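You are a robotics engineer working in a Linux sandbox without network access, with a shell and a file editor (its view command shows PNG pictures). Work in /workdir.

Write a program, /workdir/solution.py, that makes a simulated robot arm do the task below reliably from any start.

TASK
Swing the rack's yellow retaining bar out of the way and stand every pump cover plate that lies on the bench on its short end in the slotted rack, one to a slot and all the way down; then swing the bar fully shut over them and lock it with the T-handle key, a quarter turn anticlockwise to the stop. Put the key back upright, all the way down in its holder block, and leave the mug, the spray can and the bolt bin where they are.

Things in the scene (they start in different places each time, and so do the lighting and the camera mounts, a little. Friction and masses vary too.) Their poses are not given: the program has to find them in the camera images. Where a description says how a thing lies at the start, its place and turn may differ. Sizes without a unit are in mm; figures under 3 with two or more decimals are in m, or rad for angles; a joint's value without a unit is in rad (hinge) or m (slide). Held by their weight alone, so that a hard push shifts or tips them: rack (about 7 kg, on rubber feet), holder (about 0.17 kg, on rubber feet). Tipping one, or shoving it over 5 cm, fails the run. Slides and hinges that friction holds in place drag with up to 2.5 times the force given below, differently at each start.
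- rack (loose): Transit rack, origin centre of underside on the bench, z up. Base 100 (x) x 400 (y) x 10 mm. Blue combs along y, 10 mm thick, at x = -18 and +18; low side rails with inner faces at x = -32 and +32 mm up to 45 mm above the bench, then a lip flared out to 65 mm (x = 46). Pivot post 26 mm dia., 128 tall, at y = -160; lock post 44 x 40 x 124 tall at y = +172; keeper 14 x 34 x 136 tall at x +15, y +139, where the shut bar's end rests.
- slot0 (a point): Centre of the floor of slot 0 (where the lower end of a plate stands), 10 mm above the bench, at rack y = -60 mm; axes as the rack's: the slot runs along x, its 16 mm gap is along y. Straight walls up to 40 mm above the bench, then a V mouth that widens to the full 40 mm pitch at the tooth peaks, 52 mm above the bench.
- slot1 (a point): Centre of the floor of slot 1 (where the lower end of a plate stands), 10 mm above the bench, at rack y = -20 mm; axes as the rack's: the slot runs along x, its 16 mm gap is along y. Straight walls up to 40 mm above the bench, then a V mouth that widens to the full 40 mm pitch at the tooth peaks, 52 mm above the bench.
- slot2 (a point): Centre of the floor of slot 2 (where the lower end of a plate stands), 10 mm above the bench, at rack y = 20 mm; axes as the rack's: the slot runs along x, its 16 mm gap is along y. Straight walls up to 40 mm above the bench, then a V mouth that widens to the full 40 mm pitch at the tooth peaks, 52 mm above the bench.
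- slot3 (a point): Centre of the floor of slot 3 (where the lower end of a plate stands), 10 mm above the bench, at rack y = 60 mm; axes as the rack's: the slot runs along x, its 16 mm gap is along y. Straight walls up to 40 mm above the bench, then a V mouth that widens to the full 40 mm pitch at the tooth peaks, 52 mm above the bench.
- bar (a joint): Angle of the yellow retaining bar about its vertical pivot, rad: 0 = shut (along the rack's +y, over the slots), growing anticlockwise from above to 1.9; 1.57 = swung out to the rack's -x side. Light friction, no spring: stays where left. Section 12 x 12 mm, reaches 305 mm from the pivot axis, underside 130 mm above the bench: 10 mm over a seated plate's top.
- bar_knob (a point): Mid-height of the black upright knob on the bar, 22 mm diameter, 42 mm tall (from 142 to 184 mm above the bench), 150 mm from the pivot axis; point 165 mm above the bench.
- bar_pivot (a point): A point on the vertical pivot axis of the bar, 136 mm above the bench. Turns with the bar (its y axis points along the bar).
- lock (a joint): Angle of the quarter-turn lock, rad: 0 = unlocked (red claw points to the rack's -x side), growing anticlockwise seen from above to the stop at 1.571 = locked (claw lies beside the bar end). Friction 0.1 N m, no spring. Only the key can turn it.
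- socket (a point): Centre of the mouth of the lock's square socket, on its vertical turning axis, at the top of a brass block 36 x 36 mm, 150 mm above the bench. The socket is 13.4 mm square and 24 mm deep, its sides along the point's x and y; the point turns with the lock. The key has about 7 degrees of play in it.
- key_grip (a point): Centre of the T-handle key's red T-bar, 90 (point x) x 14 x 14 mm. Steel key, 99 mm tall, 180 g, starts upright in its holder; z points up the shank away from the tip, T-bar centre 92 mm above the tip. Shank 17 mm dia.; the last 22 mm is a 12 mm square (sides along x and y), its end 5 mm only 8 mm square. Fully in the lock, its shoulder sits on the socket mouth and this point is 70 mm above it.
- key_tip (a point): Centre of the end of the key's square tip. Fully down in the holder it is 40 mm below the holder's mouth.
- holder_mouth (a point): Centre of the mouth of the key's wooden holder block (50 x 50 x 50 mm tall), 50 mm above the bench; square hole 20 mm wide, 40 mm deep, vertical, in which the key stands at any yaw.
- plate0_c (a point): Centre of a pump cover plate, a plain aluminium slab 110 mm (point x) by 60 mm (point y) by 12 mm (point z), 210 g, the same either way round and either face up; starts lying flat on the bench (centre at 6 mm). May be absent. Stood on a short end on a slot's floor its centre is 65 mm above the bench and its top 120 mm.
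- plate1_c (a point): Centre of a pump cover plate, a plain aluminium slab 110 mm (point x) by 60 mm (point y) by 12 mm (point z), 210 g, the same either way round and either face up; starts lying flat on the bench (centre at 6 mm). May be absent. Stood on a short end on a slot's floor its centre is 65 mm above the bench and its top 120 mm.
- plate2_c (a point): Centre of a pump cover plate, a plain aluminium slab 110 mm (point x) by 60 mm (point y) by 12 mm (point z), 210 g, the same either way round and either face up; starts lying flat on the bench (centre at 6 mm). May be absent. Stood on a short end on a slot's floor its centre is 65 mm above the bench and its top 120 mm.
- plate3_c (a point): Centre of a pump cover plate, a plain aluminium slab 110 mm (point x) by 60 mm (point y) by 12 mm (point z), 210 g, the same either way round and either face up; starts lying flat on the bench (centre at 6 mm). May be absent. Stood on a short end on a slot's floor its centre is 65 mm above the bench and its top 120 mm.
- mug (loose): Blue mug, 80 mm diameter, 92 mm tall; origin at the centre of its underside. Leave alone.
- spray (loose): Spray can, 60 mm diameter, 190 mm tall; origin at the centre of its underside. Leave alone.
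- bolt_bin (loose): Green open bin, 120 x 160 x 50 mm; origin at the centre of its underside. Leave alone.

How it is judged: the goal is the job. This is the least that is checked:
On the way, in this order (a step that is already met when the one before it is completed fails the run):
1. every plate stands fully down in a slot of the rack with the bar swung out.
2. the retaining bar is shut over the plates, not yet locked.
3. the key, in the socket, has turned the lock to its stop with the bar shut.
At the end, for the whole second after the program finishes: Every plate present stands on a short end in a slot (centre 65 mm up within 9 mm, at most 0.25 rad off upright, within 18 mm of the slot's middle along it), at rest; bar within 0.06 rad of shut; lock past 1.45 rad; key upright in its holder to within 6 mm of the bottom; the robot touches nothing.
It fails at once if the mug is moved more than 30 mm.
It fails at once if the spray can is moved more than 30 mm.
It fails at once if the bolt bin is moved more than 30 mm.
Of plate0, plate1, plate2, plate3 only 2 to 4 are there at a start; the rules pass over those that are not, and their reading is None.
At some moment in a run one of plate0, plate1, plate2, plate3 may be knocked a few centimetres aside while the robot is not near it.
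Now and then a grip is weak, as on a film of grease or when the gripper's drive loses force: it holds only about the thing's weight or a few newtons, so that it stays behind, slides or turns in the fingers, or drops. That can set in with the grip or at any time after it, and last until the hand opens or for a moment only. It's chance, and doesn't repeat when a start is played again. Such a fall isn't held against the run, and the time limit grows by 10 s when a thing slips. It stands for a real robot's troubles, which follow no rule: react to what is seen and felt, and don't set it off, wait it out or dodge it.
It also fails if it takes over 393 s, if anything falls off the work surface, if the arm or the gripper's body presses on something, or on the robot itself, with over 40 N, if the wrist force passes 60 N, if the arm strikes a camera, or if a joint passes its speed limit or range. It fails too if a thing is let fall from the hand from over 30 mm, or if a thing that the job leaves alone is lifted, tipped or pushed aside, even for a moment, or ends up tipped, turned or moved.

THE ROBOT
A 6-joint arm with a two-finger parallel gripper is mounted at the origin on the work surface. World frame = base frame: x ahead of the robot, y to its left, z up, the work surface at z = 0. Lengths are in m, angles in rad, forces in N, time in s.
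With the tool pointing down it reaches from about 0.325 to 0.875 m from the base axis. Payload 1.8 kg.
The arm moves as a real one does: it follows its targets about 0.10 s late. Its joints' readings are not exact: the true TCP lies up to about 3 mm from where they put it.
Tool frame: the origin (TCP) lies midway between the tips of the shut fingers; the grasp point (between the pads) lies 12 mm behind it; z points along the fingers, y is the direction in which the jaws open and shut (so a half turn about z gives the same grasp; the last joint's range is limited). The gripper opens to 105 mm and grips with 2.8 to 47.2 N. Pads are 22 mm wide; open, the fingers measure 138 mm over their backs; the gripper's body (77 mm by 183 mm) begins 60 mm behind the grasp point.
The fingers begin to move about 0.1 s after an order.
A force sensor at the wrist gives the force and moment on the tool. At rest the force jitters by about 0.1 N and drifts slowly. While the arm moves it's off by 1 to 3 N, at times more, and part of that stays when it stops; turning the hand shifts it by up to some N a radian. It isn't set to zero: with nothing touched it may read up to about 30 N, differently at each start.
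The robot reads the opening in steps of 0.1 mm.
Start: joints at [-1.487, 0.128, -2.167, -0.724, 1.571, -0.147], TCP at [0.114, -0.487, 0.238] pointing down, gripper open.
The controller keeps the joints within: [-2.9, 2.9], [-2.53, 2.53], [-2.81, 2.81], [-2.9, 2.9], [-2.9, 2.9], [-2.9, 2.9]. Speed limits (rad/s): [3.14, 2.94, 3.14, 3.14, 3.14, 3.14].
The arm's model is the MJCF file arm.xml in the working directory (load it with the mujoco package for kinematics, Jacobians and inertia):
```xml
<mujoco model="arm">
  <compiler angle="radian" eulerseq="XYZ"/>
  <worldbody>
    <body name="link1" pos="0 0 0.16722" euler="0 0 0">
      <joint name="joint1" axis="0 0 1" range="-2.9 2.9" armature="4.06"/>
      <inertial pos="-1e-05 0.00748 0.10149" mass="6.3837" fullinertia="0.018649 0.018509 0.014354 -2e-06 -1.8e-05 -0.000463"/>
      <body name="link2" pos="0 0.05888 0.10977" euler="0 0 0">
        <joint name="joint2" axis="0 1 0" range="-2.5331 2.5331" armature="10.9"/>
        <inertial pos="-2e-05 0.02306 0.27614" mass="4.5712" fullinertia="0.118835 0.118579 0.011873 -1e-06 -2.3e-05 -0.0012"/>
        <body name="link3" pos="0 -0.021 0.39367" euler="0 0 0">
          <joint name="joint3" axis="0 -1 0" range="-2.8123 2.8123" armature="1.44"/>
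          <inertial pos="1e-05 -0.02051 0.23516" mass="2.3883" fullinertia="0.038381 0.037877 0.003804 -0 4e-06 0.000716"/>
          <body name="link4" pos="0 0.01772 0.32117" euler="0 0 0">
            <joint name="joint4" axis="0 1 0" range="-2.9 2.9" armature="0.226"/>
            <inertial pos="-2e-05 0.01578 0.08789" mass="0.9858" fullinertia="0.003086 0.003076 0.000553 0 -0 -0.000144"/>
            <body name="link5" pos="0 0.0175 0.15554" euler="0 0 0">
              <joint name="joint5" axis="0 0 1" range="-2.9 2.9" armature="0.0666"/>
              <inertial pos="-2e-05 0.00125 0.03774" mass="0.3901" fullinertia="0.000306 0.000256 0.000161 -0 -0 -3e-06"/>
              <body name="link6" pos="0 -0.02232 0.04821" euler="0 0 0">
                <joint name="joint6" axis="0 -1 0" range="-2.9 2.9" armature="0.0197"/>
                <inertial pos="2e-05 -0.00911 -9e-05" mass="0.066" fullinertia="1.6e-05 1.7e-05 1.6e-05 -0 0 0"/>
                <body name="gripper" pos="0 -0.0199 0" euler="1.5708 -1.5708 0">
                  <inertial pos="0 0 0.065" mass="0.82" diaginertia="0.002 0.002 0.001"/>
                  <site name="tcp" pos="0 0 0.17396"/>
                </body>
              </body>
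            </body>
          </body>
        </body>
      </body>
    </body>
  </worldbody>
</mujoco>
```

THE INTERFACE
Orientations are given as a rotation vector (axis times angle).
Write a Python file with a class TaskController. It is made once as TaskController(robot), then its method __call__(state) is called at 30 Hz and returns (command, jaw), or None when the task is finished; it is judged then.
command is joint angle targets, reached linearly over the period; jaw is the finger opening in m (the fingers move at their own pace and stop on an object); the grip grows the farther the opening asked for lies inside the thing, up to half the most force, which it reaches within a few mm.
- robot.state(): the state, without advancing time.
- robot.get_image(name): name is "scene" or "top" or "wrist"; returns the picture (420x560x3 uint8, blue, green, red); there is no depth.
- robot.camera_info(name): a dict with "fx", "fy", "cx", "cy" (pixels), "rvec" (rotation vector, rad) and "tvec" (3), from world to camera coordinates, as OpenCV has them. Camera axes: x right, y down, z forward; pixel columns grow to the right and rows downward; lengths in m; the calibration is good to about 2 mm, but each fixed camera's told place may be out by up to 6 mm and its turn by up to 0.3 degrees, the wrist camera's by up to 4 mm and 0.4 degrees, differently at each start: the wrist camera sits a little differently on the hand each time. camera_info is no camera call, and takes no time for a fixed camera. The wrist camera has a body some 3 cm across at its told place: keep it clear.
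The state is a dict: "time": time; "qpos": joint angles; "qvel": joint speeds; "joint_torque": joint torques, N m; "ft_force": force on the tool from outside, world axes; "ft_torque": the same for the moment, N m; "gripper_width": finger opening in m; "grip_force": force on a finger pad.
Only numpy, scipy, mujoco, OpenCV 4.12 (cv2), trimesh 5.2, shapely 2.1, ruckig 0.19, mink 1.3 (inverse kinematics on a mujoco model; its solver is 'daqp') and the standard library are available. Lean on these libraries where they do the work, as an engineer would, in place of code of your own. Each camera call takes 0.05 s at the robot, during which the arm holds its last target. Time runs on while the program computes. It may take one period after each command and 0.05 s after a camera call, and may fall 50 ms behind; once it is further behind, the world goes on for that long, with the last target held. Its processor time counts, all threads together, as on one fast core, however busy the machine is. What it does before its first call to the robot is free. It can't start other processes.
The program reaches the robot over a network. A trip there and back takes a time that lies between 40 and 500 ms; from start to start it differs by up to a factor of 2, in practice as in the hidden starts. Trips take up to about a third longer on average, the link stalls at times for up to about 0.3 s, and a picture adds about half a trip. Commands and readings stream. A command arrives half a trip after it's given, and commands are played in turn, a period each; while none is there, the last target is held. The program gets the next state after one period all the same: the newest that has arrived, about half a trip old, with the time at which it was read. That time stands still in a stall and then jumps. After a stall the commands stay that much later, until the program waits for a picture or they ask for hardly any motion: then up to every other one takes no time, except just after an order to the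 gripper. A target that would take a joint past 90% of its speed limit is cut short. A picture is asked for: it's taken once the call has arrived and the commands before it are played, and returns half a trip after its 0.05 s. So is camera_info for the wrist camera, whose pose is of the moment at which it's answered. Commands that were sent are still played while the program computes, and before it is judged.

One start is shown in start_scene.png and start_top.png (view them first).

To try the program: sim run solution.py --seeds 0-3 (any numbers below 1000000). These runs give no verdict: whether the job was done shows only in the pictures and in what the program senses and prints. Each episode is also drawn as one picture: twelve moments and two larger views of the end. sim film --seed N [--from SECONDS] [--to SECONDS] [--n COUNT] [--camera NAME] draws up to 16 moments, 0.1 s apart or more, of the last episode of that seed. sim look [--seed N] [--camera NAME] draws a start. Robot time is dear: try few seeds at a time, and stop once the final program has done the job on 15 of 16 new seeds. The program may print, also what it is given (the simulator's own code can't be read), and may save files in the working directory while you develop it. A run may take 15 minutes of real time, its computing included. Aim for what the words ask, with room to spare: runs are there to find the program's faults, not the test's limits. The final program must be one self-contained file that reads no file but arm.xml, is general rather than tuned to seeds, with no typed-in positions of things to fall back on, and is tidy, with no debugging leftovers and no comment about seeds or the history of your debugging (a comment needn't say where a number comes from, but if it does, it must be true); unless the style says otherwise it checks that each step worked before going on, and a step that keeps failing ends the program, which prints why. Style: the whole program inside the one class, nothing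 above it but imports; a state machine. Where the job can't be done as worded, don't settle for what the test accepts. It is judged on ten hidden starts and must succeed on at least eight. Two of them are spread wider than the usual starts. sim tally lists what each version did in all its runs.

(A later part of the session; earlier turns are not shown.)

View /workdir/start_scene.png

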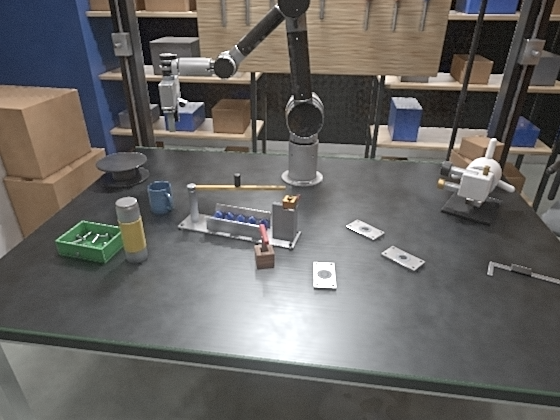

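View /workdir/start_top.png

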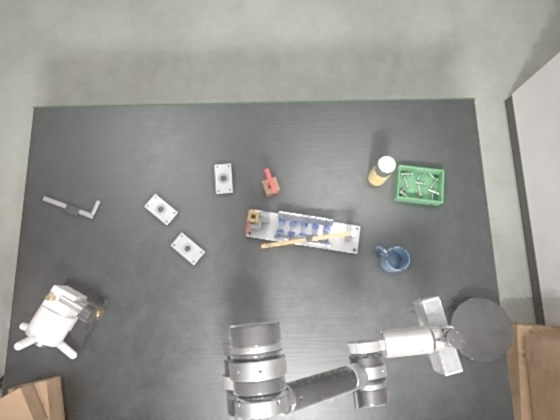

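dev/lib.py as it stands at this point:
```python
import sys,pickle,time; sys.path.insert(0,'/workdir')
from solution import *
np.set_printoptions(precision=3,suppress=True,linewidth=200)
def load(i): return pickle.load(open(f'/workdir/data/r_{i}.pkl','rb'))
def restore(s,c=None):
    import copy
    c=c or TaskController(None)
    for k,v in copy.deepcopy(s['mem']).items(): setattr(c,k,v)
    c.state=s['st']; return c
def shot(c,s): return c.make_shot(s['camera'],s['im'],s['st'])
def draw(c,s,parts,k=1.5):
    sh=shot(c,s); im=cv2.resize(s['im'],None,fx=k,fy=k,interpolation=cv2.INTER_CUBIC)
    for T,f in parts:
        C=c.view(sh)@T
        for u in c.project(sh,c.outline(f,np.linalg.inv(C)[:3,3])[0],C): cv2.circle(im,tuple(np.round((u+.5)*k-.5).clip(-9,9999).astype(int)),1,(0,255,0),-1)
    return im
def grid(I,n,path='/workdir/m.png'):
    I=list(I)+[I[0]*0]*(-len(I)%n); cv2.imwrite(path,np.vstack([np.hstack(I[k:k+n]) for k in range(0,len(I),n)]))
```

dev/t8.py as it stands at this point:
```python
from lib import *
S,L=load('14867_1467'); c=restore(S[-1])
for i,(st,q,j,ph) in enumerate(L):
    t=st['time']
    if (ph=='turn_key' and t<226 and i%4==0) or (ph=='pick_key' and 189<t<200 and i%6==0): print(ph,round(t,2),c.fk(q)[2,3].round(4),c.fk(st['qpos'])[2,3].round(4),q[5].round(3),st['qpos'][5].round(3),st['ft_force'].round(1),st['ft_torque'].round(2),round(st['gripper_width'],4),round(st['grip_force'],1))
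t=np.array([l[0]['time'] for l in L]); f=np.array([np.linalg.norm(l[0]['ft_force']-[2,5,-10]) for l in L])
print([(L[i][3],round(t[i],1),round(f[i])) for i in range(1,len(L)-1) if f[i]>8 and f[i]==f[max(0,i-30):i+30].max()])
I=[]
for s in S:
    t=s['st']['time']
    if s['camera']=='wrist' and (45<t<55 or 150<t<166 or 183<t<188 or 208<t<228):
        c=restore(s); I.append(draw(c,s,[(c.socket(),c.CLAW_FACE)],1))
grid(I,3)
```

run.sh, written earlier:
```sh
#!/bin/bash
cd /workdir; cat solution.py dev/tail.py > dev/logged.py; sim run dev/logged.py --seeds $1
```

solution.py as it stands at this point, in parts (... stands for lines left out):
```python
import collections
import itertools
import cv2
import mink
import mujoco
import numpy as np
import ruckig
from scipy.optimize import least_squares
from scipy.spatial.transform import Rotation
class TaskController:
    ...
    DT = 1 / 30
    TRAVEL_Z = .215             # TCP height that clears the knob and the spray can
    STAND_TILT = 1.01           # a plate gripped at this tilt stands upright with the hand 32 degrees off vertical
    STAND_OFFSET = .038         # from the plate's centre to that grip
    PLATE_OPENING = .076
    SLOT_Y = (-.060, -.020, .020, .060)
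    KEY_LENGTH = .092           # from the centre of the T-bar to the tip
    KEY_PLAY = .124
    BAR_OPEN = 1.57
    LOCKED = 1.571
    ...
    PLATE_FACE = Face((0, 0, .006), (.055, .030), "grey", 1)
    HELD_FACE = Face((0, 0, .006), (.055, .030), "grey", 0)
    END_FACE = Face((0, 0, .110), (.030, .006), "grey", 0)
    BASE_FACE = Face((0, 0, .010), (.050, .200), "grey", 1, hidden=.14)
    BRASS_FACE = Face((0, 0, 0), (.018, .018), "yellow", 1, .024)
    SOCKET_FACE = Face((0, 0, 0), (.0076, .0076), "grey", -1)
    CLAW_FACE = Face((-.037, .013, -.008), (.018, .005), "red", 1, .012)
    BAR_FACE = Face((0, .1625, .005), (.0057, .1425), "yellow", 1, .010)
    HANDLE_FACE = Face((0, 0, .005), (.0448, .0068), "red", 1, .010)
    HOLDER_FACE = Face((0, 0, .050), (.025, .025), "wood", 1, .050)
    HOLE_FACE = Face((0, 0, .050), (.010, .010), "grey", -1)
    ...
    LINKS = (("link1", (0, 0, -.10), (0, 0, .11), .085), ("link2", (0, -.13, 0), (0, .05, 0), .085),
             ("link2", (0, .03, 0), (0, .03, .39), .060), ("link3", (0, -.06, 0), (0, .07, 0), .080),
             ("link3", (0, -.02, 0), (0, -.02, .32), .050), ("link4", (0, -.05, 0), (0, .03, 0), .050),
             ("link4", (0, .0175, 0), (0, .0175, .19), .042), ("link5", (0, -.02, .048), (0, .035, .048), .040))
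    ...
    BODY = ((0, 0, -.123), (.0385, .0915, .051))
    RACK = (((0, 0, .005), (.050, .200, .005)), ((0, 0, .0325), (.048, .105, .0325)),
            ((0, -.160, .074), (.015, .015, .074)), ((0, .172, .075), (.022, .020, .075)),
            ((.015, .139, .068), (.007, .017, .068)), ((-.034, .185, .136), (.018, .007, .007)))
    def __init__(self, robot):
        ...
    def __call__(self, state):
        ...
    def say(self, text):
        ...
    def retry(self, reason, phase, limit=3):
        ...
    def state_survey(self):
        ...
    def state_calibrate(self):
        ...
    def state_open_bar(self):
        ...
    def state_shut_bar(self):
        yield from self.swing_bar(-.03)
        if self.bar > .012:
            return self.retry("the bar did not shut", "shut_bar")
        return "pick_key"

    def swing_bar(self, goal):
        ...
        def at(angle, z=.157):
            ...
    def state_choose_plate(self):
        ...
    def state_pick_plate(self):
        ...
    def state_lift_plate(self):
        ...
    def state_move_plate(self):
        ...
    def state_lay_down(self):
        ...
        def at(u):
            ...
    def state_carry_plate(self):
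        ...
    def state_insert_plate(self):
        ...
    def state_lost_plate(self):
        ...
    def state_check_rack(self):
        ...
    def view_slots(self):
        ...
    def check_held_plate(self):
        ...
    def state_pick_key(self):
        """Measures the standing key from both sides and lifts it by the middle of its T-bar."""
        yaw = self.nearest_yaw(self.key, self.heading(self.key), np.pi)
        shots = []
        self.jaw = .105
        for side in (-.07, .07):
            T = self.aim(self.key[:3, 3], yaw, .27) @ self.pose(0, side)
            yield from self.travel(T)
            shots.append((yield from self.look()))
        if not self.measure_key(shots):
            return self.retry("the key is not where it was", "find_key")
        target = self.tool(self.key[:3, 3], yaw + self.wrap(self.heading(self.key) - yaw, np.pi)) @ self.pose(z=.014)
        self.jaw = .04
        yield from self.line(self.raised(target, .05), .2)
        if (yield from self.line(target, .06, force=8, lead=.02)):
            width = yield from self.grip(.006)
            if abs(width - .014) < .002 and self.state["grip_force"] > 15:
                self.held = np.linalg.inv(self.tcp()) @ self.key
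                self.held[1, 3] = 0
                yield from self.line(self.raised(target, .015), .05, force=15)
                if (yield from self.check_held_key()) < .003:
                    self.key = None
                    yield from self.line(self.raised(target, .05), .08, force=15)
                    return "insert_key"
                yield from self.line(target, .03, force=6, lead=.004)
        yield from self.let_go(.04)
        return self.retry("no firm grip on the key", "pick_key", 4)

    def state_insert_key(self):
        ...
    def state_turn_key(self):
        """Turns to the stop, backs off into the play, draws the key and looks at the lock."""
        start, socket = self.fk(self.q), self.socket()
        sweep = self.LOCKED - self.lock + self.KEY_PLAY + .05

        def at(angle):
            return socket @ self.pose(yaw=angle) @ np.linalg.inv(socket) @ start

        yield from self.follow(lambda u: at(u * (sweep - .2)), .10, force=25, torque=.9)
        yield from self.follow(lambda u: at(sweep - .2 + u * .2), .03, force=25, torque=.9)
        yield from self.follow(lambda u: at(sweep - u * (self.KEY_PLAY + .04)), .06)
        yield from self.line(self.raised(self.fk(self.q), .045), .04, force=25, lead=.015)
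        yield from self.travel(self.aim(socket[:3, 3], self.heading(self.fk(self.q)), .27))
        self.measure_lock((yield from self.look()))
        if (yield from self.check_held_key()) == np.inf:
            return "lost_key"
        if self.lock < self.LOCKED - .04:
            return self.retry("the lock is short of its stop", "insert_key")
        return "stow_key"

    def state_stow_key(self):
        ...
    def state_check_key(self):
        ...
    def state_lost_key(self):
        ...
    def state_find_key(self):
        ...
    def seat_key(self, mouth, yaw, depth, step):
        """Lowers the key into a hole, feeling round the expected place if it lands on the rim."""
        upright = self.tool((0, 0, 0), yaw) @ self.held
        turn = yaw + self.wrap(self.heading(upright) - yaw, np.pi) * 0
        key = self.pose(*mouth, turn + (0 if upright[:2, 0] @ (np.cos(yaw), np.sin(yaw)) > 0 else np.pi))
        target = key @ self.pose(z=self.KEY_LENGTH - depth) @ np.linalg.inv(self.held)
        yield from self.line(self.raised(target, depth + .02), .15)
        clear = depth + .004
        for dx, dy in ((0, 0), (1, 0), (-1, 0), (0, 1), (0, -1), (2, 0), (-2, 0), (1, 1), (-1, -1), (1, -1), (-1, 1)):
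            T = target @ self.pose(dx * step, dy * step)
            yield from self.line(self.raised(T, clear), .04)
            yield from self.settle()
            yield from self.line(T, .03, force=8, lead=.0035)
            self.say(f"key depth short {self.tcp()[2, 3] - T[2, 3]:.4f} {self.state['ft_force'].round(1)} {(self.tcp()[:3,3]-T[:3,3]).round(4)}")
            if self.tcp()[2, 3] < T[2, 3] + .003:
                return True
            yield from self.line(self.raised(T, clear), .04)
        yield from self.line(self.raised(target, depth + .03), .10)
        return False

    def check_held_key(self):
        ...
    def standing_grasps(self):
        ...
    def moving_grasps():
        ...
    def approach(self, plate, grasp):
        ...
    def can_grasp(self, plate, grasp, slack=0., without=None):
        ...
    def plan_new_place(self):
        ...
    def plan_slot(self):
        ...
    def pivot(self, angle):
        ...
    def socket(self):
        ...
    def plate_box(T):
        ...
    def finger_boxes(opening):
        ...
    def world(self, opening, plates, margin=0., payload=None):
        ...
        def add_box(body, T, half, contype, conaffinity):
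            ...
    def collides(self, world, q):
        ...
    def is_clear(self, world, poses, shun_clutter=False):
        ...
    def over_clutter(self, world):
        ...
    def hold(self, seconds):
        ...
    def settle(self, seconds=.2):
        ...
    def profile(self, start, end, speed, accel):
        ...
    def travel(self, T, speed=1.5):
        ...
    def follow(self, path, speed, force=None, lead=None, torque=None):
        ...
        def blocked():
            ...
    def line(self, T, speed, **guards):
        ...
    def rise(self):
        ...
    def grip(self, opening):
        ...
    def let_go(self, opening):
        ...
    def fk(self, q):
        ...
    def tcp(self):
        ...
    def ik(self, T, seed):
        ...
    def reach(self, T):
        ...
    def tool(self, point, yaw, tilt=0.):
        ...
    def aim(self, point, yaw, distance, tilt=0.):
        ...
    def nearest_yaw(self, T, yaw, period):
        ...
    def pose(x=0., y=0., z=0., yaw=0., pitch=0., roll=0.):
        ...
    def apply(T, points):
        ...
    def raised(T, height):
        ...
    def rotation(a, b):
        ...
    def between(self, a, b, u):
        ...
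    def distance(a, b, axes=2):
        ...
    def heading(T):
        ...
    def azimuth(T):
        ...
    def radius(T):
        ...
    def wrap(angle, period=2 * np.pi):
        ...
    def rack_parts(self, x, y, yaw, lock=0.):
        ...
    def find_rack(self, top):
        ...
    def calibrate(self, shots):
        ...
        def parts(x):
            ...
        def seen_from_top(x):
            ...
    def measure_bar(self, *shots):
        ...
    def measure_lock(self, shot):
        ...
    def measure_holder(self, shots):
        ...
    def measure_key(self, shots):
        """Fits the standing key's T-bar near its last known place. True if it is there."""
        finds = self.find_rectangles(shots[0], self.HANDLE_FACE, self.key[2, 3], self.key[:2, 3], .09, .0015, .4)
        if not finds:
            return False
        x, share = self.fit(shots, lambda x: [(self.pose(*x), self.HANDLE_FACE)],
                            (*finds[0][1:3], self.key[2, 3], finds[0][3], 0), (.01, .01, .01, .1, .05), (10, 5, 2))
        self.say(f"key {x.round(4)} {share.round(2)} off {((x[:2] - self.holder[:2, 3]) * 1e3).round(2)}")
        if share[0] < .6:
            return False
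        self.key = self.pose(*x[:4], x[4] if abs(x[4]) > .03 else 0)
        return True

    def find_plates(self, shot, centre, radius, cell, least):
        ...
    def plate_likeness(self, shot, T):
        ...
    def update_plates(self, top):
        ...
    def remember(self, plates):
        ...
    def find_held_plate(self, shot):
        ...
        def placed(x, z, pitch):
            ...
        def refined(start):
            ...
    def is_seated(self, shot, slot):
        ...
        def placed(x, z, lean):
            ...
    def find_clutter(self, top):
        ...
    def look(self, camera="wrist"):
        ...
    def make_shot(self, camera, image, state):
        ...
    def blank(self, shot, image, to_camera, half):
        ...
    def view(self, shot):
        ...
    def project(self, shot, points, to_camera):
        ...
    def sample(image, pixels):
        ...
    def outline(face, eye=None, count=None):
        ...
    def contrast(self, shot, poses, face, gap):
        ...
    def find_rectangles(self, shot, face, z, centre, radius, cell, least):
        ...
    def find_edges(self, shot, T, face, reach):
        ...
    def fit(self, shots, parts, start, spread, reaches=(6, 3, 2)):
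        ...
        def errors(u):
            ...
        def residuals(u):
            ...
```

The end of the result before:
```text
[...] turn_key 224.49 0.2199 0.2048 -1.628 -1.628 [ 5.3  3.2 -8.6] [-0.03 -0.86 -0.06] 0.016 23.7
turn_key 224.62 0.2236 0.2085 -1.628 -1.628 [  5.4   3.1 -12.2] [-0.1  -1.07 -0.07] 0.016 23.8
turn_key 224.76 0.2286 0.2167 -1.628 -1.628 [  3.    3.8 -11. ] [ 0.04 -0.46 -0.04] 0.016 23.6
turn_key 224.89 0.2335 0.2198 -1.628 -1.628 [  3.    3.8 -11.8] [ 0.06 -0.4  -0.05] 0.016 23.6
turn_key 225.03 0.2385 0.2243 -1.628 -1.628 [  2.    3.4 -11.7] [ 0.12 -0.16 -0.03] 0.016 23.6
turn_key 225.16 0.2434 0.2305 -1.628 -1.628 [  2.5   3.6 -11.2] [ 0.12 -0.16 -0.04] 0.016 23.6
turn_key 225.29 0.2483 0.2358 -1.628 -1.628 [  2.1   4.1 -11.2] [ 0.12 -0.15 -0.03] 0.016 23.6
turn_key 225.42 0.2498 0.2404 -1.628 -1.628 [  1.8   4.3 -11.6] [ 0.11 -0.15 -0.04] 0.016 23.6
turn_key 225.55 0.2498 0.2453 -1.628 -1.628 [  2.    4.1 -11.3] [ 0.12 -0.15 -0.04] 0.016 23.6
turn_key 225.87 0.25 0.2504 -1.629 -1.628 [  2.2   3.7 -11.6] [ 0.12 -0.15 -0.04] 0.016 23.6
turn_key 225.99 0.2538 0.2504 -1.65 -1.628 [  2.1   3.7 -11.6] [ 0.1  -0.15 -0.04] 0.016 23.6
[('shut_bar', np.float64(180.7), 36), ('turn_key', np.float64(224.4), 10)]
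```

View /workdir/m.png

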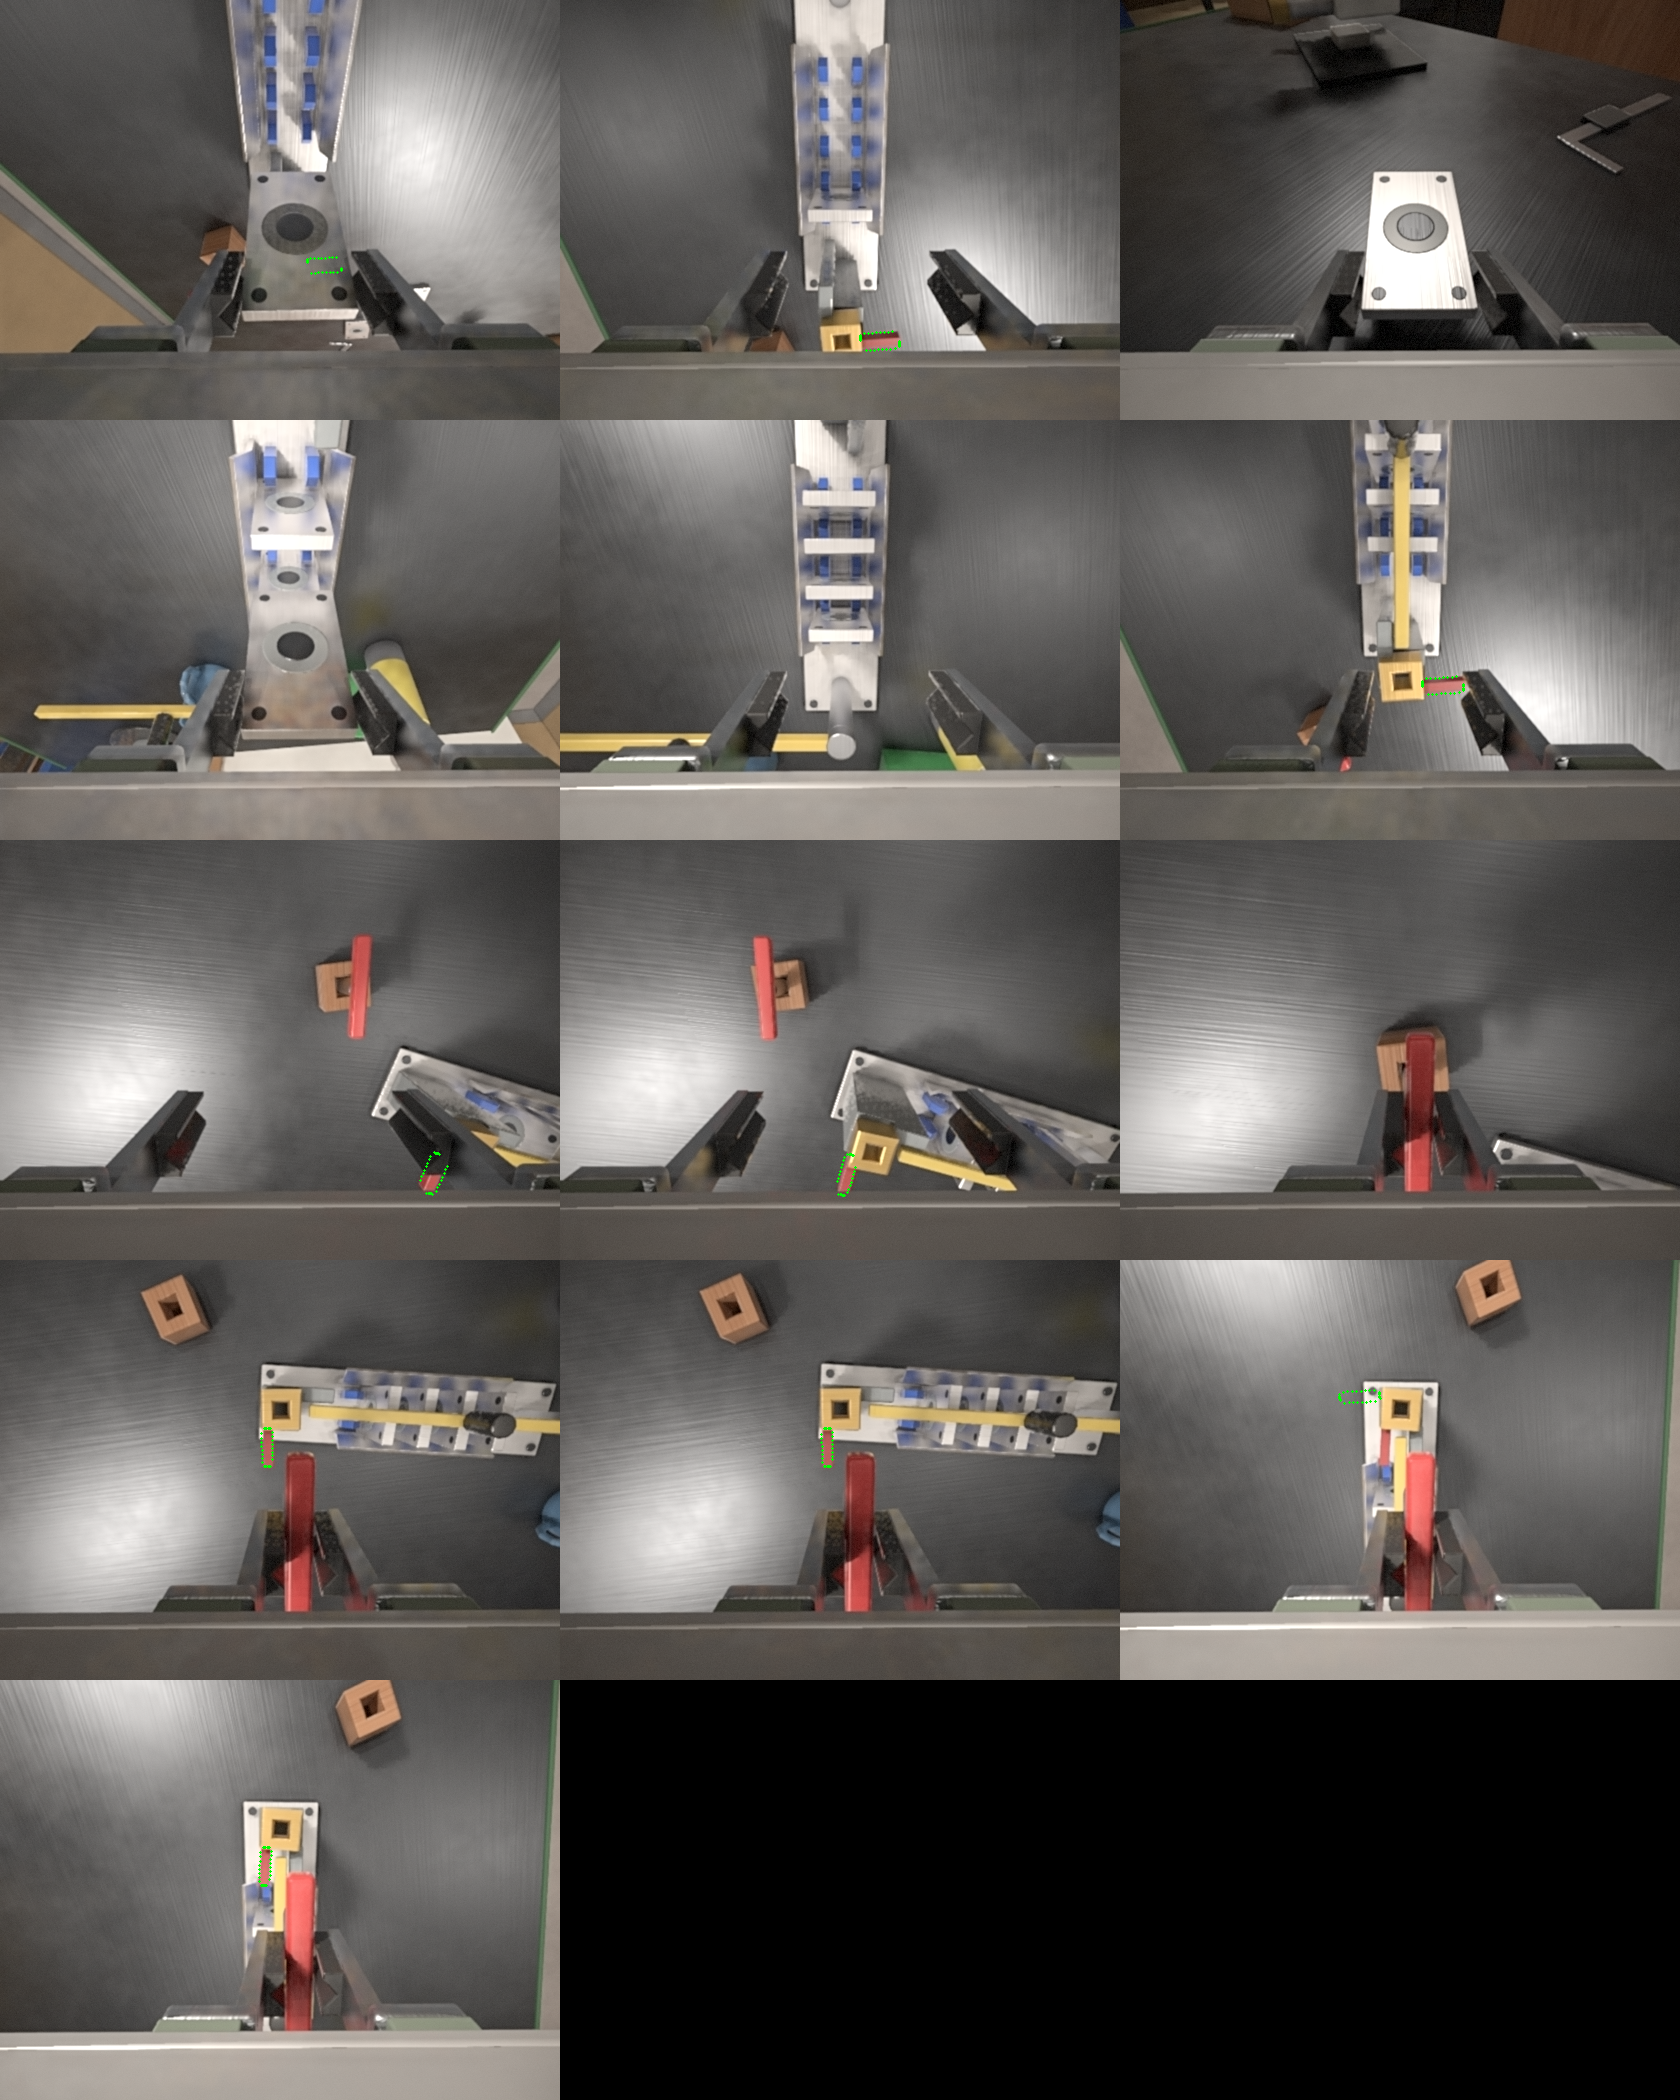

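```bash
cd /workdir; cat > dev/t8.py <<'E'
from lib import *
S,L=load('14867_1467'); c=restore(S[-1])
for i,(st,q,j,ph) in enumerate(L):
    t=st['time']
    P=np.linalg.inv(c.pivot(0))
    if (ph=='shut_bar' and 174<t<182 and i%4==0) : print(ph,round(t,2),c.apply(P,c.fk(q)[:3,3]).round(4),c.apply(P,c.fk(st['qpos'])[:3,3]).round(4),st['ft_force'].round(1),round(j,4),round(st['gripper_width'],4),round(st['grip_force'],1))
for s in S:
    if s['phase'] in('insert_key',): print(s['mem']['held'][:3,3])
E
python dev/t8.py
```

```text
shut_bar 174.16 [-0.149  0.001  0.021] [-0.149  0.001  0.023] [  2.    5.7 -10. ] 0.05 0.05 0.0
shut_bar 174.47 [-0.149  0.001  0.021] [-0.149  0.002  0.02 ] [ 1.8  5.6 -9.6] 0.01 0.05 0.0
shut_bar 174.57 [-0.149  0.001  0.021] [-0.149  0.002  0.02 ] [ 1.9  5.6 -9.4] 0.01 0.05 0.0
shut_bar 174.72 [-0.149  0.001  0.021] [-0.149  0.002  0.02 ] [ 1.8  5.6 -9.5] 0.01 0.0479 0.0
shut_bar 174.86 [-0.149  0.001  0.021] [-0.149  0.002  0.02 ] [ 1.8  5.5 -9.5] 0.01 0.0262 0.0
shut_bar 175.01 [-0.149  0.001  0.021] [-0.149  0.002  0.02 ] [ 1.1  5.7 -8.8] 0.01 0.0214 23.6
shut_bar 175.31 [-0.149  0.001  0.021] [-0.149  0.002  0.02 ] [ 1.1  5.7 -8.9] 0.0234 0.0214 23.6
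shut_bar 175.45 [-0.149  0.001  0.021] [-0.149  0.002  0.02 ] [ 1.1  5.7 -8.8] 0.0234 0.0214 23.6
shut_bar 175.78 [-0.149  0.001  0.021] [-0.149  0.001  0.021] [ 1.9  5.6 -9.5] 0.0234 0.0234 0.0
shut_bar 175.92 [-0.149  0.007  0.021] [-0.149  0.001  0.021] [ 1.9  5.7 -9.6] 0.0234 0.0234 0.0
shut_bar 176.03 [-0.148  0.019  0.021] [-0.149  0.001  0.021] [ 1.9  5.7 -9.5] 0.0234 0.0234 0.0
shut_bar 176.18 [-0.146  0.032  0.021] [-0.15   0.002  0.021] [  2.3   5.2 -10. ] 0.0234 0.0234 0.0
shut_bar 176.3 [-0.143  0.045  0.021] [-0.151  0.009  0.021] [ 0.7  4.6 -9.8] 0.0234 0.0234 0.3
shut_bar 176.45 [-0.138  0.058  0.021] [-0.15   0.023  0.021] [  1.    6.  -10.6] 0.0234 0.0234 0.4
shut_bar 176.58 [-0.132  0.07   0.021] [-0.146  0.036  0.021] [ 1.1  5.2 -9.7] 0.0234 0.0234 0.4
shut_bar 176.72 [-0.126  0.081  0.021] [-0.142  0.049  0.021] [  1.    5.4 -10.4] 0.0234 0.0234 0.4
shut_bar 176.85 [-0.118  0.092  0.021] [-0.137  0.06   0.021] [  0.8   4.9 -10.3] 0.0234 0.0234 0.4
shut_bar 176.98 [-0.109  0.102  0.021] [-0.131  0.072  0.021] [  1.9   4.8 -10. ] 0.0234 0.0234 0.3
shut_bar 177.12 [-0.1    0.112  0.021] [-0.126  0.084  0.021] [  2.4   4.9 -10.6] 0.0234 0.0234 0.3
shut_bar 177.24 [-0.09   0.12   0.021] [-0.118  0.094  0.023] [  1.6   5.2 -10.8] 0.0234 0.0234 0.4
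shut_bar 177.39 [-0.079  0.128  0.021] [-0.107  0.104  0.025] [  0.9   5.5 -10.2] 0.0234 0.0234 0.4
shut_bar 177.51 [-0.067  0.134  0.021] [-0.098  0.112  0.024] [ 1.7  6.2 -9.3] 0.0234 0.0234 0.4
shut_bar 177.65 [-0.055  0.14   0.021] [-0.087  0.12   0.024] [ 1.5  6.4 -9.8] 0.0234 0.0234 0.4
shut_bar 177.78 [-0.042  0.144  0.021] [-0.075  0.127  0.024] [ 1.6  6.4 -9.7] 0.0234 0.0234 0.4
shut_bar 177.92 [-0.029  0.147  0.021] [-0.063  0.133  0.024] [  2.2   7.  -10.6] 0.0234 0.0234 0.4
shut_bar 178.03 [-0.017  0.149  0.021] [-0.053  0.137  0.025] [ 2.7  6.  -9.9] 0.0234 0.0234 0.4
shut_bar 178.18 [-0.009  0.15   0.021] [-0.038  0.141  0.025] [ 2.6  6.2 -9.7] 0.0234 0.0234 0.4
shut_bar 178.32 [-0.008  0.15   0.021] [-0.025  0.143  0.025] [ 3.3  6.5 -9.6] 0.0234 0.0234 0.4
shut_bar 178.45 [-0.008  0.15   0.021] [-0.014  0.144  0.024] [ 3.4  5.4 -9. ] 0.0234 0.0234 0.2
shut_bar 178.78 [-0.008  0.15   0.021] [-0.009  0.148  0.022] [ 2.6  5.5 -9.9] 0.0234 0.0234 0.2
shut_bar 178.9 [-0.007  0.15   0.021] [-0.009  0.149  0.022] [ 2.5  5.6 -9.5] 0.0234 0.0234 0.2
shut_bar 179.05 [-0.005  0.15   0.021] [-0.008  0.15   0.021] [ 2.6  5.3 -9.5] 0.0234 0.0234 0.2
shut_bar 179.17 [-0.004  0.15   0.021] [-0.007  0.15   0.021] [ 3.1  5.6 -9.3] 0.0234 0.0234 0.2
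shut_bar 179.32 [-0.003  0.15   0.021] [-0.006  0.15   0.021] [ 2.7  5.4 -9.2] 0.0234 0.0234 0.2
shut_bar 179.44 [-0.001  0.15   0.021] [-0.005  0.15   0.021] [ 2.6  5.6 -9.2] 0.0234 0.0234 0.2
shut_bar 179.56 [0.    0.15  0.021] [-0.004  0.15   0.021] [ 2.8  5.8 -9.1] 0.0234 0.0234 0.2
shut_bar 179.72 [0.001 0.15  0.021] [-0.002  0.15   0.021] [ 2.9  5.8 -9.1] 0.0234 0.0234 0.2
shut_bar 179.84 [0.003 0.15  0.021] [-0.001  0.15   0.021] [ 2.9  5.7 -9. ] 0.0234 0.0234 0.2
shut_bar 179.98 [0.004 0.15  0.021] [0.001 0.15  0.021] [ 2.8  5.8 -9.1] 0.0234 0.0234 0.2
shut_bar 180.11 [0.005 0.15  0.021] [0.002 0.15  0.021] [-2.3  6.9 -5.3] 0.0234 0.0234 2.9
shut_bar 180.25 [0.002 0.15  0.021] [0.002 0.15  0.021] [-13.6  10.3   3.4] 0.0234 0.0235 8.7
shut_bar 180.57 [0.002 0.15  0.021] [0.003 0.15  0.021] [-23.   17.4  12.7] 0.05 0.0238 14.2
shut_bar 180.7 [0.002 0.15  0.021] [0.003 0.15  0.021] [-23.2  17.9  12.7] 0.05 0.0238 14.2
shut_bar 180.83 [0.002 0.15  0.021] [0.003 0.15  0.021] [-4.8  8.8 -2.4] 0.05 0.0252 4.1
shut_bar 180.97 [0.002 0.15  0.021] [0.003 0.15  0.021] [ 3.4  5.6 -9.2] 0.05 0.0449 0.0
shut_bar 181.11 [0.002 0.15  0.026] [0.003 0.15  0.021] [ 3.2  5.7 -9.5] 0.05 0.0497 0.0
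shut_bar 181.23 [0.002 0.15  0.04 ] [0.003 0.15  0.021] [ 3.3  5.5 -9.2] 0.05 0.05 0.0
shut_bar 181.38 [0.002 0.15  0.059] [0.003 0.15  0.021] [  3.6   5.4 -10.1] 0.05 0.05 0.0
shut_bar 181.5 [0.002 0.15  0.074] [-0.001  0.152  0.028] [  2.7   6.3 -10.5] 0.05 0.05 0.0
shut_bar 181.63 [0.002 0.15  0.079] [-0.001  0.152  0.047] [ 3.7  6.  -9.4] 0.05 0.05 0.0
shut_bar 181.77 [0.002 0.151 0.079] [-0.001  0.151  0.066] [ 3.8  5.9 -9.3] 0.05 0.05 0.0
shut_bar 181.88 [0.003 0.165 0.08 ] [0.    0.151 0.076] [ 3.2  5.9 -9.1] 0.05 0.05 0.0
[ 0.     0.    -0.015]
[ 0.     0.    -0.015]
[ 0.     0.    -0.015]
[ 0.     0.    -0.015]
[ 0.     0.    -0.015]
[ 0.     0.    -0.015]
[ 0.     0.    -0.015]
[ 0.     0.    -0.015]
```

```bash
cd /workdir; python - <<'E'
s=open('solution.py').read()
s=s.replace("swing_bar(-.03)","swing_bar(-.015)")
s=s.replace("@ self.pose(z=.014)","@ self.pose(z=.005)")
s=s.replace("if abs(width - .014) < .002 and","if .012 < width < .018 and")
s=s.replace("sweep = self.LOCKED - self.lock + self.KEY_PLAY + .05","turn = self.LOCKED - self.lock\n        sweep = turn + self.KEY_PLAY + (.08 if self.state[\"gripper_width\"] < .015 else .18)")
s=s.replace("at(sweep - u * (self.KEY_PLAY + .04)), .06)","at(sweep + u * (turn - sweep)), .06)")
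s=s.replace("if self.tcp()[2, 3] < T[2, 3] + .003:\n                return True","if self.tcp()[2, 3] < T[2, 3] + .011:\n                return True")
s=s.replace("self.key = self.pose(*x[:4], x[4] if abs(x[4]) > .03 else 0)","self.key = self.pose(x[0], x[1], x[2] if abs(x[2] - .102) > .004 else .102, x[3], x[4] if abs(x[4]) > .03 else 0)")
open('solution.py','w').write(s)
E
time dev/run.sh 1-4 > o1.txt; grep -v -E "slot [0-3] |\] (lift|carry|insert|choose|move|pick)_plate|lay_down" o1.txt
```

```text
seed 1: ran (117.02 s, 2.99 s of it while the program computed)
  peaks (forces smoothed over 0.04 s; joint_speed as a share of its limit): {'wrist_N': 3.99, 'joint_speed': 0.48}
  printed:
    id 14866_1466
    [  1.1 s] bar 0.237 0.64 [0.8]
    [  1.1 s] plates [([0.478, 0.458], 2.59), ([0.344, 0.286], 2.95), ([0.515, 0.308], 0.06)]
    [  1.1 s] calibrate
    [ 17.1 s] calib [ 1.3 -2.  -0.8  2.3  1.1  0.9  0.2  0.6 -0.3 -1.7 -2.8  0.4] [0.67 0.76 0.8  1.   1.   0.95] lock 0.046 rack [ 0.6168 -0.1477  0.1842]
    [ 17.1 s] holder [ 0.21 -0.21] [0.7  0.38]
    [ 17.1 s] bar 0.240 4.35 [0.64]
    [ 17.1 s] open_bar
    [ 29.8 s] bar 1.566 0.69 [0.74]
    [ 30.3 s] plates [([0.482, 0.449], 2.59), ([0.52, 0.299], 0.07), ([0.348, 0.276], 2.95)]
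    [ 39.5 s] held [ -1.4   0.5 -15.2] [1.]
    [ 46.0 s] held [ 0.6 -0.3 12.7] [0.9]
    [ 56.3 s] plates [([0.348, 0.276], 2.95), ([0.483, 0.354], 0.07)]
    [ 65.0 s] held [-1.3  1.1 -2. ] [0.95]
    [ 66.9 s] held [-0.3  0.3 -1.9] [0.93]
    [ 66.9 s] the plate had to be moved first
    [ 71.7 s] plates [([0.483, 0.354], 0.07), ([0.328, 0.262], 2.24)]
    [ 80.6 s] held [ -0.1   1.5 -21.5] [1.]
    [ 86.7 s] held [-0.1 -0.6 29.5] [0.88]
    [ 97.0 s] plates [([0.483, 0.354], 0.07)]
    [100.9 s] a plate is not where it was seen
    [101.4 s] plates []
    [104.1 s] plates []
    [104.1 s] check_rack
    [106.5 s] a plate is neither on the bench nor in a slot
    [107.1 s] plates [([0.483, 0.354], 0.07)]
    [109.8 s] a plate is not where it was seen
    [110.3 s] plates []
    [113.0 s] plates []
    [113.0 s] check_rack
    [115.4 s] giving up in check_rack: a plate is neither on the bench nor in a slot, 2 times
    id 14866_1466 trip 0.29
seed 2: ran (236.44 s, 3.27 s of it while the program computed)
  peaks (forces smoothed over 0.04 s; joint_speed as a share of its limit): {'wrist_N': 13.63, 'joint_speed': 0.48}
  printed:
    id 14866_1466
    [  1.1 s] bar 0.334 0.51 [0.82]
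    [  1.1 s] plates [([0.59, 0.41], 1.78), ([0.42, 0.36], 2.61), ([0.55, 0.221], 0.17), ([0.709, 0.134], 2.34)]
    [  1.1 s] calibrate
    [ 17.1 s] calib [-1.4 -3.  -2.2 -2.9 -2.7 -0.2 -0.1 -0.7 -2.3 -0.4 -4.1 -0.4] [0.8  0.85 0.95 1.   1.   0.97 0.83] lock 0.094 rack [ 0.4902 -0.2468 -0.1609]
    [ 17.1 s] holder [-0.49 -0.23] [0.84 0.58]
    [ 17.1 s] bar 0.333 3.80 [0.78]
    [ 17.1 s] open_bar
    [ 29.0 s] bar 1.566 0.65 [0.77]
    [ 29.5 s] plates [([0.579, 0.408], 1.79), ([0.539, 0.22], 0.18), ([0.41, 0.358], 2.6), ([0.698, 0.134], 2.34)]
    [ 38.6 s] held [ -0.7  -0.2 -13.2] [0.98]
    [ 44.9 s] held [ 0.8 -0.   3.2] [0.71]
    [ 54.8 s] plates [([0.578, 0.408], 1.8), ([0.539, 0.22], 0.18), ([0.698, 0.134], 2.33)]
    [ 57.8 s] a plate is not where it was seen
    [ 58.2 s] plates [([0.539, 0.22], 0.18), ([0.698, 0.134], 2.33), ([0.552, 0.439], 1.8)]
    [ 67.1 s] held [  0.7   0.6 -23.3] [0.86]
    [ 73.0 s] held [ 0.1 -0.7 21.8] [0.78]
    [ 82.9 s] plates [([0.539, 0.22], 0.18), ([0.698, 0.134], 2.34)]
    [ 92.3 s] held [ 0.6  0.7 -2.2] [0.92]
    [ 94.5 s] held [ 0.3 -0.  10.8] [0.9]
    [ 94.5 s] the plate had to be moved first
    [ 99.2 s] plates [([0.555, 0.227], -1.18), ([0.698, 0.133], 2.35)]
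    [107.7 s] held [  0.1   1.  -19. ] [1.]
    [113.4 s] held [0.2 0.6 9.4] [0.93]
    [123.4 s] plates [([0.698, 0.134], 2.34)]
    [132.3 s] held [  0.8   1.6 -34.3] [0.94]
    [134.4 s] held [ 0.   0.2 -0.7] [0.97]
    [134.4 s] the plate had to be moved first
    [138.9 s] plates [([0.555, 0.228], 1.96)]
    [147.3 s] held [ -0.3   0.8 -14. ] [0.97]
    [153.0 s] held [ 0.5  0.9 12.5] [0.91]
    [162.8 s] plates []
    [165.1 s] plates []
    [165.1 s] check_rack
    [167.7 s] shut_bar
    [181.3 s] bar 0.003 0.89 [0.88]
    [181.3 s] pick_key
    [184.8 s] key [ 0.6127  0.0775  0.1019  2.6136 -0.0111] [0.86] off [ 0.88 -1.12]
    [190.6 s] held key [-0.0012  0.0004] [1.]
    [191.8 s] insert_key
    [195.0 s] lock 0.110 0.12 1.89 [-0.54 -0.3 ] [0.62 1.   1.  ]
    [195.8 s] held key [-0.0018 -0.0006] [1.]
    [201.8 s] key depth short -0.0002 [-0.1 -2.2 -9.9] [ 0.      0.0004 -0.0002]
    [201.8 s] turn_key
    [210.9 s] lock 1.547 1.58 1.84 [0.24 0.48] [0.98 0.97 1.  ]
    [211.6 s] held key [-0.0018 -0.0016] [0.95]
    [211.6 s] stow_key
    [213.3 s] holder [0.01 0.72] [0.98 0.83]
    [214.0 s] held key [-0.0016 -0.0013] [0.9]
    [219.1 s] key depth short 0.0296 [ -0.6  -1.6 -10.5] [ 0.0003 -0.0001  0.0296]
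    [222.4 s] key depth short 0.0350 [-0.2 -1.9 -9.8] [ 0.0003 -0.0005  0.035 ]
    [230.4 s] key depth short -0.0000 [-0.2 -1.9 -8.9] [ 0.0001  0.0002 -0.    ]
    [231.9 s] check_key
    [234.8 s] key [0.6077 0.0736 0.1014 2.9731 0.047 ] [0.83] off [-4.18 -5.72]
    [234.8 s] done
    id 14866_1466 trip 0.27
seed 3: ran (242.19 s, 4.08 s of it while the program computed)
  peaks (forces smoothed over 0.04 s; joint_speed as a share of its limit): {'wrist_N': 14.14, 'joint_speed': 0.48}
  printed:
    id 14866_1466
    [  1.0 s] bar 0.264 0.55 [0.65]
    [  1.0 s] plates [([0.472, 0.392], 0.85), ([0.603, 0.335], 2.51), ([0.455, 0.161], 1.93), ([0.378, 0.278], 0.78)]
    [  1.0 s] calibrate
    [ 16.4 s] calib [-1.4 -0.9  0.4  1.2  1.7 -0.2 -0.1  1.6 -0.1 -2.  -3.8  0.1] [0.75 0.88 0.89 1.   1.   0.88 1.  ] lock 0.128 rack [ 0.4319 -0.2543  0.0342]
    [ 16.4 s] holder [-0.18 -0.05] [0.71 0.36]
    [ 16.4 s] bar 0.264 4.01 [0.66]
    [ 16.4 s] open_bar
    [ 28.3 s] bar 1.564 0.65 [0.77]
    [ 28.7 s] plates [([0.47, 0.397], 0.86), ([0.454, 0.165], 1.94), ([0.598, 0.34], 2.5), ([0.377, 0.283], 0.79)]
    [ 38.6 s] held [  0.6   1.4 -28.3] [0.98]
    [ 44.4 s] held [ 0.4 -0.2 16.3] [0.83]
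    [ 53.8 s] plates [([0.377, 0.283], 0.79), ([0.469, 0.397], 0.9), ([0.583, 0.403], 2.53)]
    [ 62.4 s] held [0.3 0.  1. ] [0.69]
    [ 64.9 s] held [-0.4 -0.3  4. ] [0.68]
    [ 64.9 s] the plate had to be moved first
    [ 69.8 s] plates [([0.469, 0.397], 0.9), ([0.583, 0.403], 2.53), ([0.384, 0.288], 2.22)]
    [ 78.2 s] held [  0.3   0.9 -25.8] [1.]
    [ 84.5 s] held [ 0.5  0.3 13.3] [0.91]
    [ 94.3 s] plates [([0.469, 0.397], 0.9), ([0.581, 0.401], 2.51)]
    [103.0 s] held [-0.1 -0.1 -1.5] [0.8]
    [105.2 s] held [-0.7 -0.  -3.8] [0.87]
    [105.2 s] the plate had to be moved first
    [109.7 s] plates [([0.58, 0.405], 2.52), ([0.411, 0.35], 2.28)]
    [118.0 s] held [  0.8   0.6 -24.8] [0.72]
    [124.1 s] held [0.7 0.1 9.4] [0.66]
    [134.0 s] plates [([0.579, 0.402], 2.5)]
    [142.2 s] held [-0.1  0.3 -3.6] [0.93]
    [143.9 s] held [-1.8 -0.4  8.2] [0.77]
    [143.9 s] the plate had to be moved first
    [148.2 s] plates [([0.491, 0.344], 2.18)]
    [156.4 s] held [  1.1   1.  -30.7] [0.98]
    [162.0 s] held [ 0.7  0.  17.8] [0.9]
    [171.8 s] plates []
    [174.5 s] plates []
    [174.5 s] check_rack
    [176.7 s] shut_bar
    [189.8 s] bar 0.002 0.92 [0.82]
    [189.8 s] pick_key
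    [193.2 s] key [ 0.6043 -0.025   0.1008  2.8079 -0.0068] [0.85] off [-0.19 -0.84]
    [198.6 s] held key [-0.0006 -0.0002] [1.]
    [199.7 s] insert_key
    [202.9 s] lock 0.134 0.16 1.81 [-0.45 -0.4 ] [0.58 1.   1.  ]
    [203.6 s] held key [-0.0015 -0.001 ] [1.]
    [209.2 s] key depth short 0.0002 [2.6 0.2 0.8] [0.0003 0.0002 0.0002]
    [209.2 s] turn_key
    [218.3 s] lock 1.581 1.60 1.86 [0.27 0.59] [0.94 1.   0.96]
    [219.0 s] held key [ 0.0005 -0.0014] [1.]
    [219.0 s] stow_key
    [220.6 s] holder [0.87 0.3 ] [0.79 0.79]
    [221.3 s] held key [ 0.0001 -0.0008] [1.]
    [225.8 s] key depth short 0.0335 [-0.7  0.4 12.2] [ 0.0022 -0.0003  0.0335]
    [228.8 s] key depth short 0.0392 [-0.4  0.  10.3] [0.0034 0.     0.0392]
    [236.2 s] key depth short -0.0001 [ 2.   0.3 -0.2] [ 0.     -0.0001 -0.0001]
    [237.7 s] check_key
    [240.6 s] key [ 0.5969 -0.0256  0.1013  0.0183 -0.092 ] [0.83] off [-8.45 -1.73]
    [240.6 s] done
    id 14866_1466 trip 0.23
seed 4: ran (218.57 s, 3.47 s of it while the program computed)
  peaks (forces smoothed over 0.04 s; joint_speed as a share of its limit): {'wrist_N': 16.18, 'joint_speed': 0.5}
  printed:
    id 14866_1467
    [  1.0 s] bar 0.071 0.55 [0.8]
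    [  1.0 s] plates [([0.594, 0.283], 0.35), ([0.466, 0.426], 2.93), ([0.369, 0.275], 0.43)]
    [  1.0 s] calibrate
    [ 16.9 s] calib [-1.8  1.2 -3.5  3.3  1.6  0.9 -0.1  0.1 -1.  -1.9 -3.5  0.4] [0.75 0.88 0.83 0.92 0.96 0.98] lock 0.092 rack [ 0.4843 -0.1621 -0.1647]
    [ 16.9 s] holder [-0.15 -0.17] [0.68 0.35]
    [ 16.9 s] bar 0.078 4.50 [0.75]
    [ 16.9 s] open_bar
    [ 29.3 s] bar 1.566 0.63 [0.7]
    [ 29.7 s] plates [([0.596, 0.286], 0.37), ([0.468, 0.428], 2.93), ([0.371, 0.276], 0.43)]
    [ 38.5 s] held [-0.3  1.  -9.7] [0.91]
    [ 40.8 s] held [-0.   0.2 -1.5] [1.]
    [ 40.8 s] the plate had to be moved first
    [ 45.4 s] plates [([0.468, 0.428], 2.93), ([0.354, 0.324], -0.83), ([0.596, 0.286], 0.37)]
    [ 55.8 s] held [  0.4   0.8 -14.2] [0.95]
    [ 61.9 s] held [0.4 0.5 3.7] [0.91]
    [ 71.5 s] plates [([0.596, 0.286], 0.37), ([0.468, 0.428], 2.93)]
    [ 80.5 s] held [  0.3   0.7 -11.2] [0.91]
    [ 82.5 s] held [-0.   0.3 -2.3] [1.]
    [ 82.5 s] the plate had to be moved first
    [ 87.0 s] plates [([0.54, 0.261], -0.72), ([0.467, 0.43], 2.92)]
    [ 96.1 s] held [  0.5   0.8 -22.2] [0.95]
    [102.4 s] held [0.4 0.4 9.7] [0.88]
    [111.7 s] plates [([0.468, 0.428], 2.93)]
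    [121.9 s] held [-0.6  0.4 -1.9] [1.]
    [123.6 s] held [-0.1  0.1  0.3] [1.]
    [123.6 s] the plate had to be moved first
    [128.3 s] plates [([0.48, 0.36], 2.21)]
    [136.7 s] held [  0.7   0.8 -20.4] [1.]
    [142.8 s] held [ 0.8  0.3 12. ] [0.93]
    [152.5 s] plates []
    [155.0 s] plates []
    [155.0 s] check_rack
    [157.6 s] shut_bar
    [171.0 s] bar 0.001 0.89 [0.79]
    [171.0 s] pick_key
    [174.6 s] key [ 0.6604  0.006   0.1014  2.8171 -0.0091] [0.88] off [-0.06 -0.4 ]
    [180.2 s] held key [-0.0012  0.0013] [1.]
    [181.3 s] insert_key
    [184.3 s] lock 0.089 0.10 1.83 [ 0.05 -0.23] [0.89 1.   1.  ]
    [185.1 s] held key [-0.0014  0.0015] [1.]
    [190.7 s] key depth short -0.0001 [-6.1 -0.7 -3.2] [ 0.0001  0.     -0.0001]
    [190.7 s] turn_key
    [199.6 s] lock 1.573 1.58 1.87 [-0.25  0.45] [1. 1. 1.]
    [200.3 s] held key [-0.0012  0.0015] [1.]
    [200.3 s] stow_key
    [202.1 s] holder [-1.64  0.45] [1. 1.]
    [202.8 s] held key [-0.0008  0.0025] [0.95]
    [211.3 s] key depth short 0.0000 [-6.3  0.3 -2.1] [ 0.0001 -0.0005  0.    ]
    [212.8 s] check_key
    [216.9 s] key [0.6587 0.0063 0.1027 1.4047 0.0046] [0.81] off [-0.17 -0.54]
    [216.9 s] done
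    id 14866_1467 trip 0.24
seed 1 drawn, picture: /workdir/pics/film_8_1.png
seed 2 drawn, picture: /workdir/pics/film_8_2.png
seed 3 drawn, picture: /workdir/pics/film_8_3.png
seed 4 drawn, picture: /workdir/pics/film_8_4.png
4 run

real	3m26.236s
user	0m0.042s
sys	0m0.017s
```

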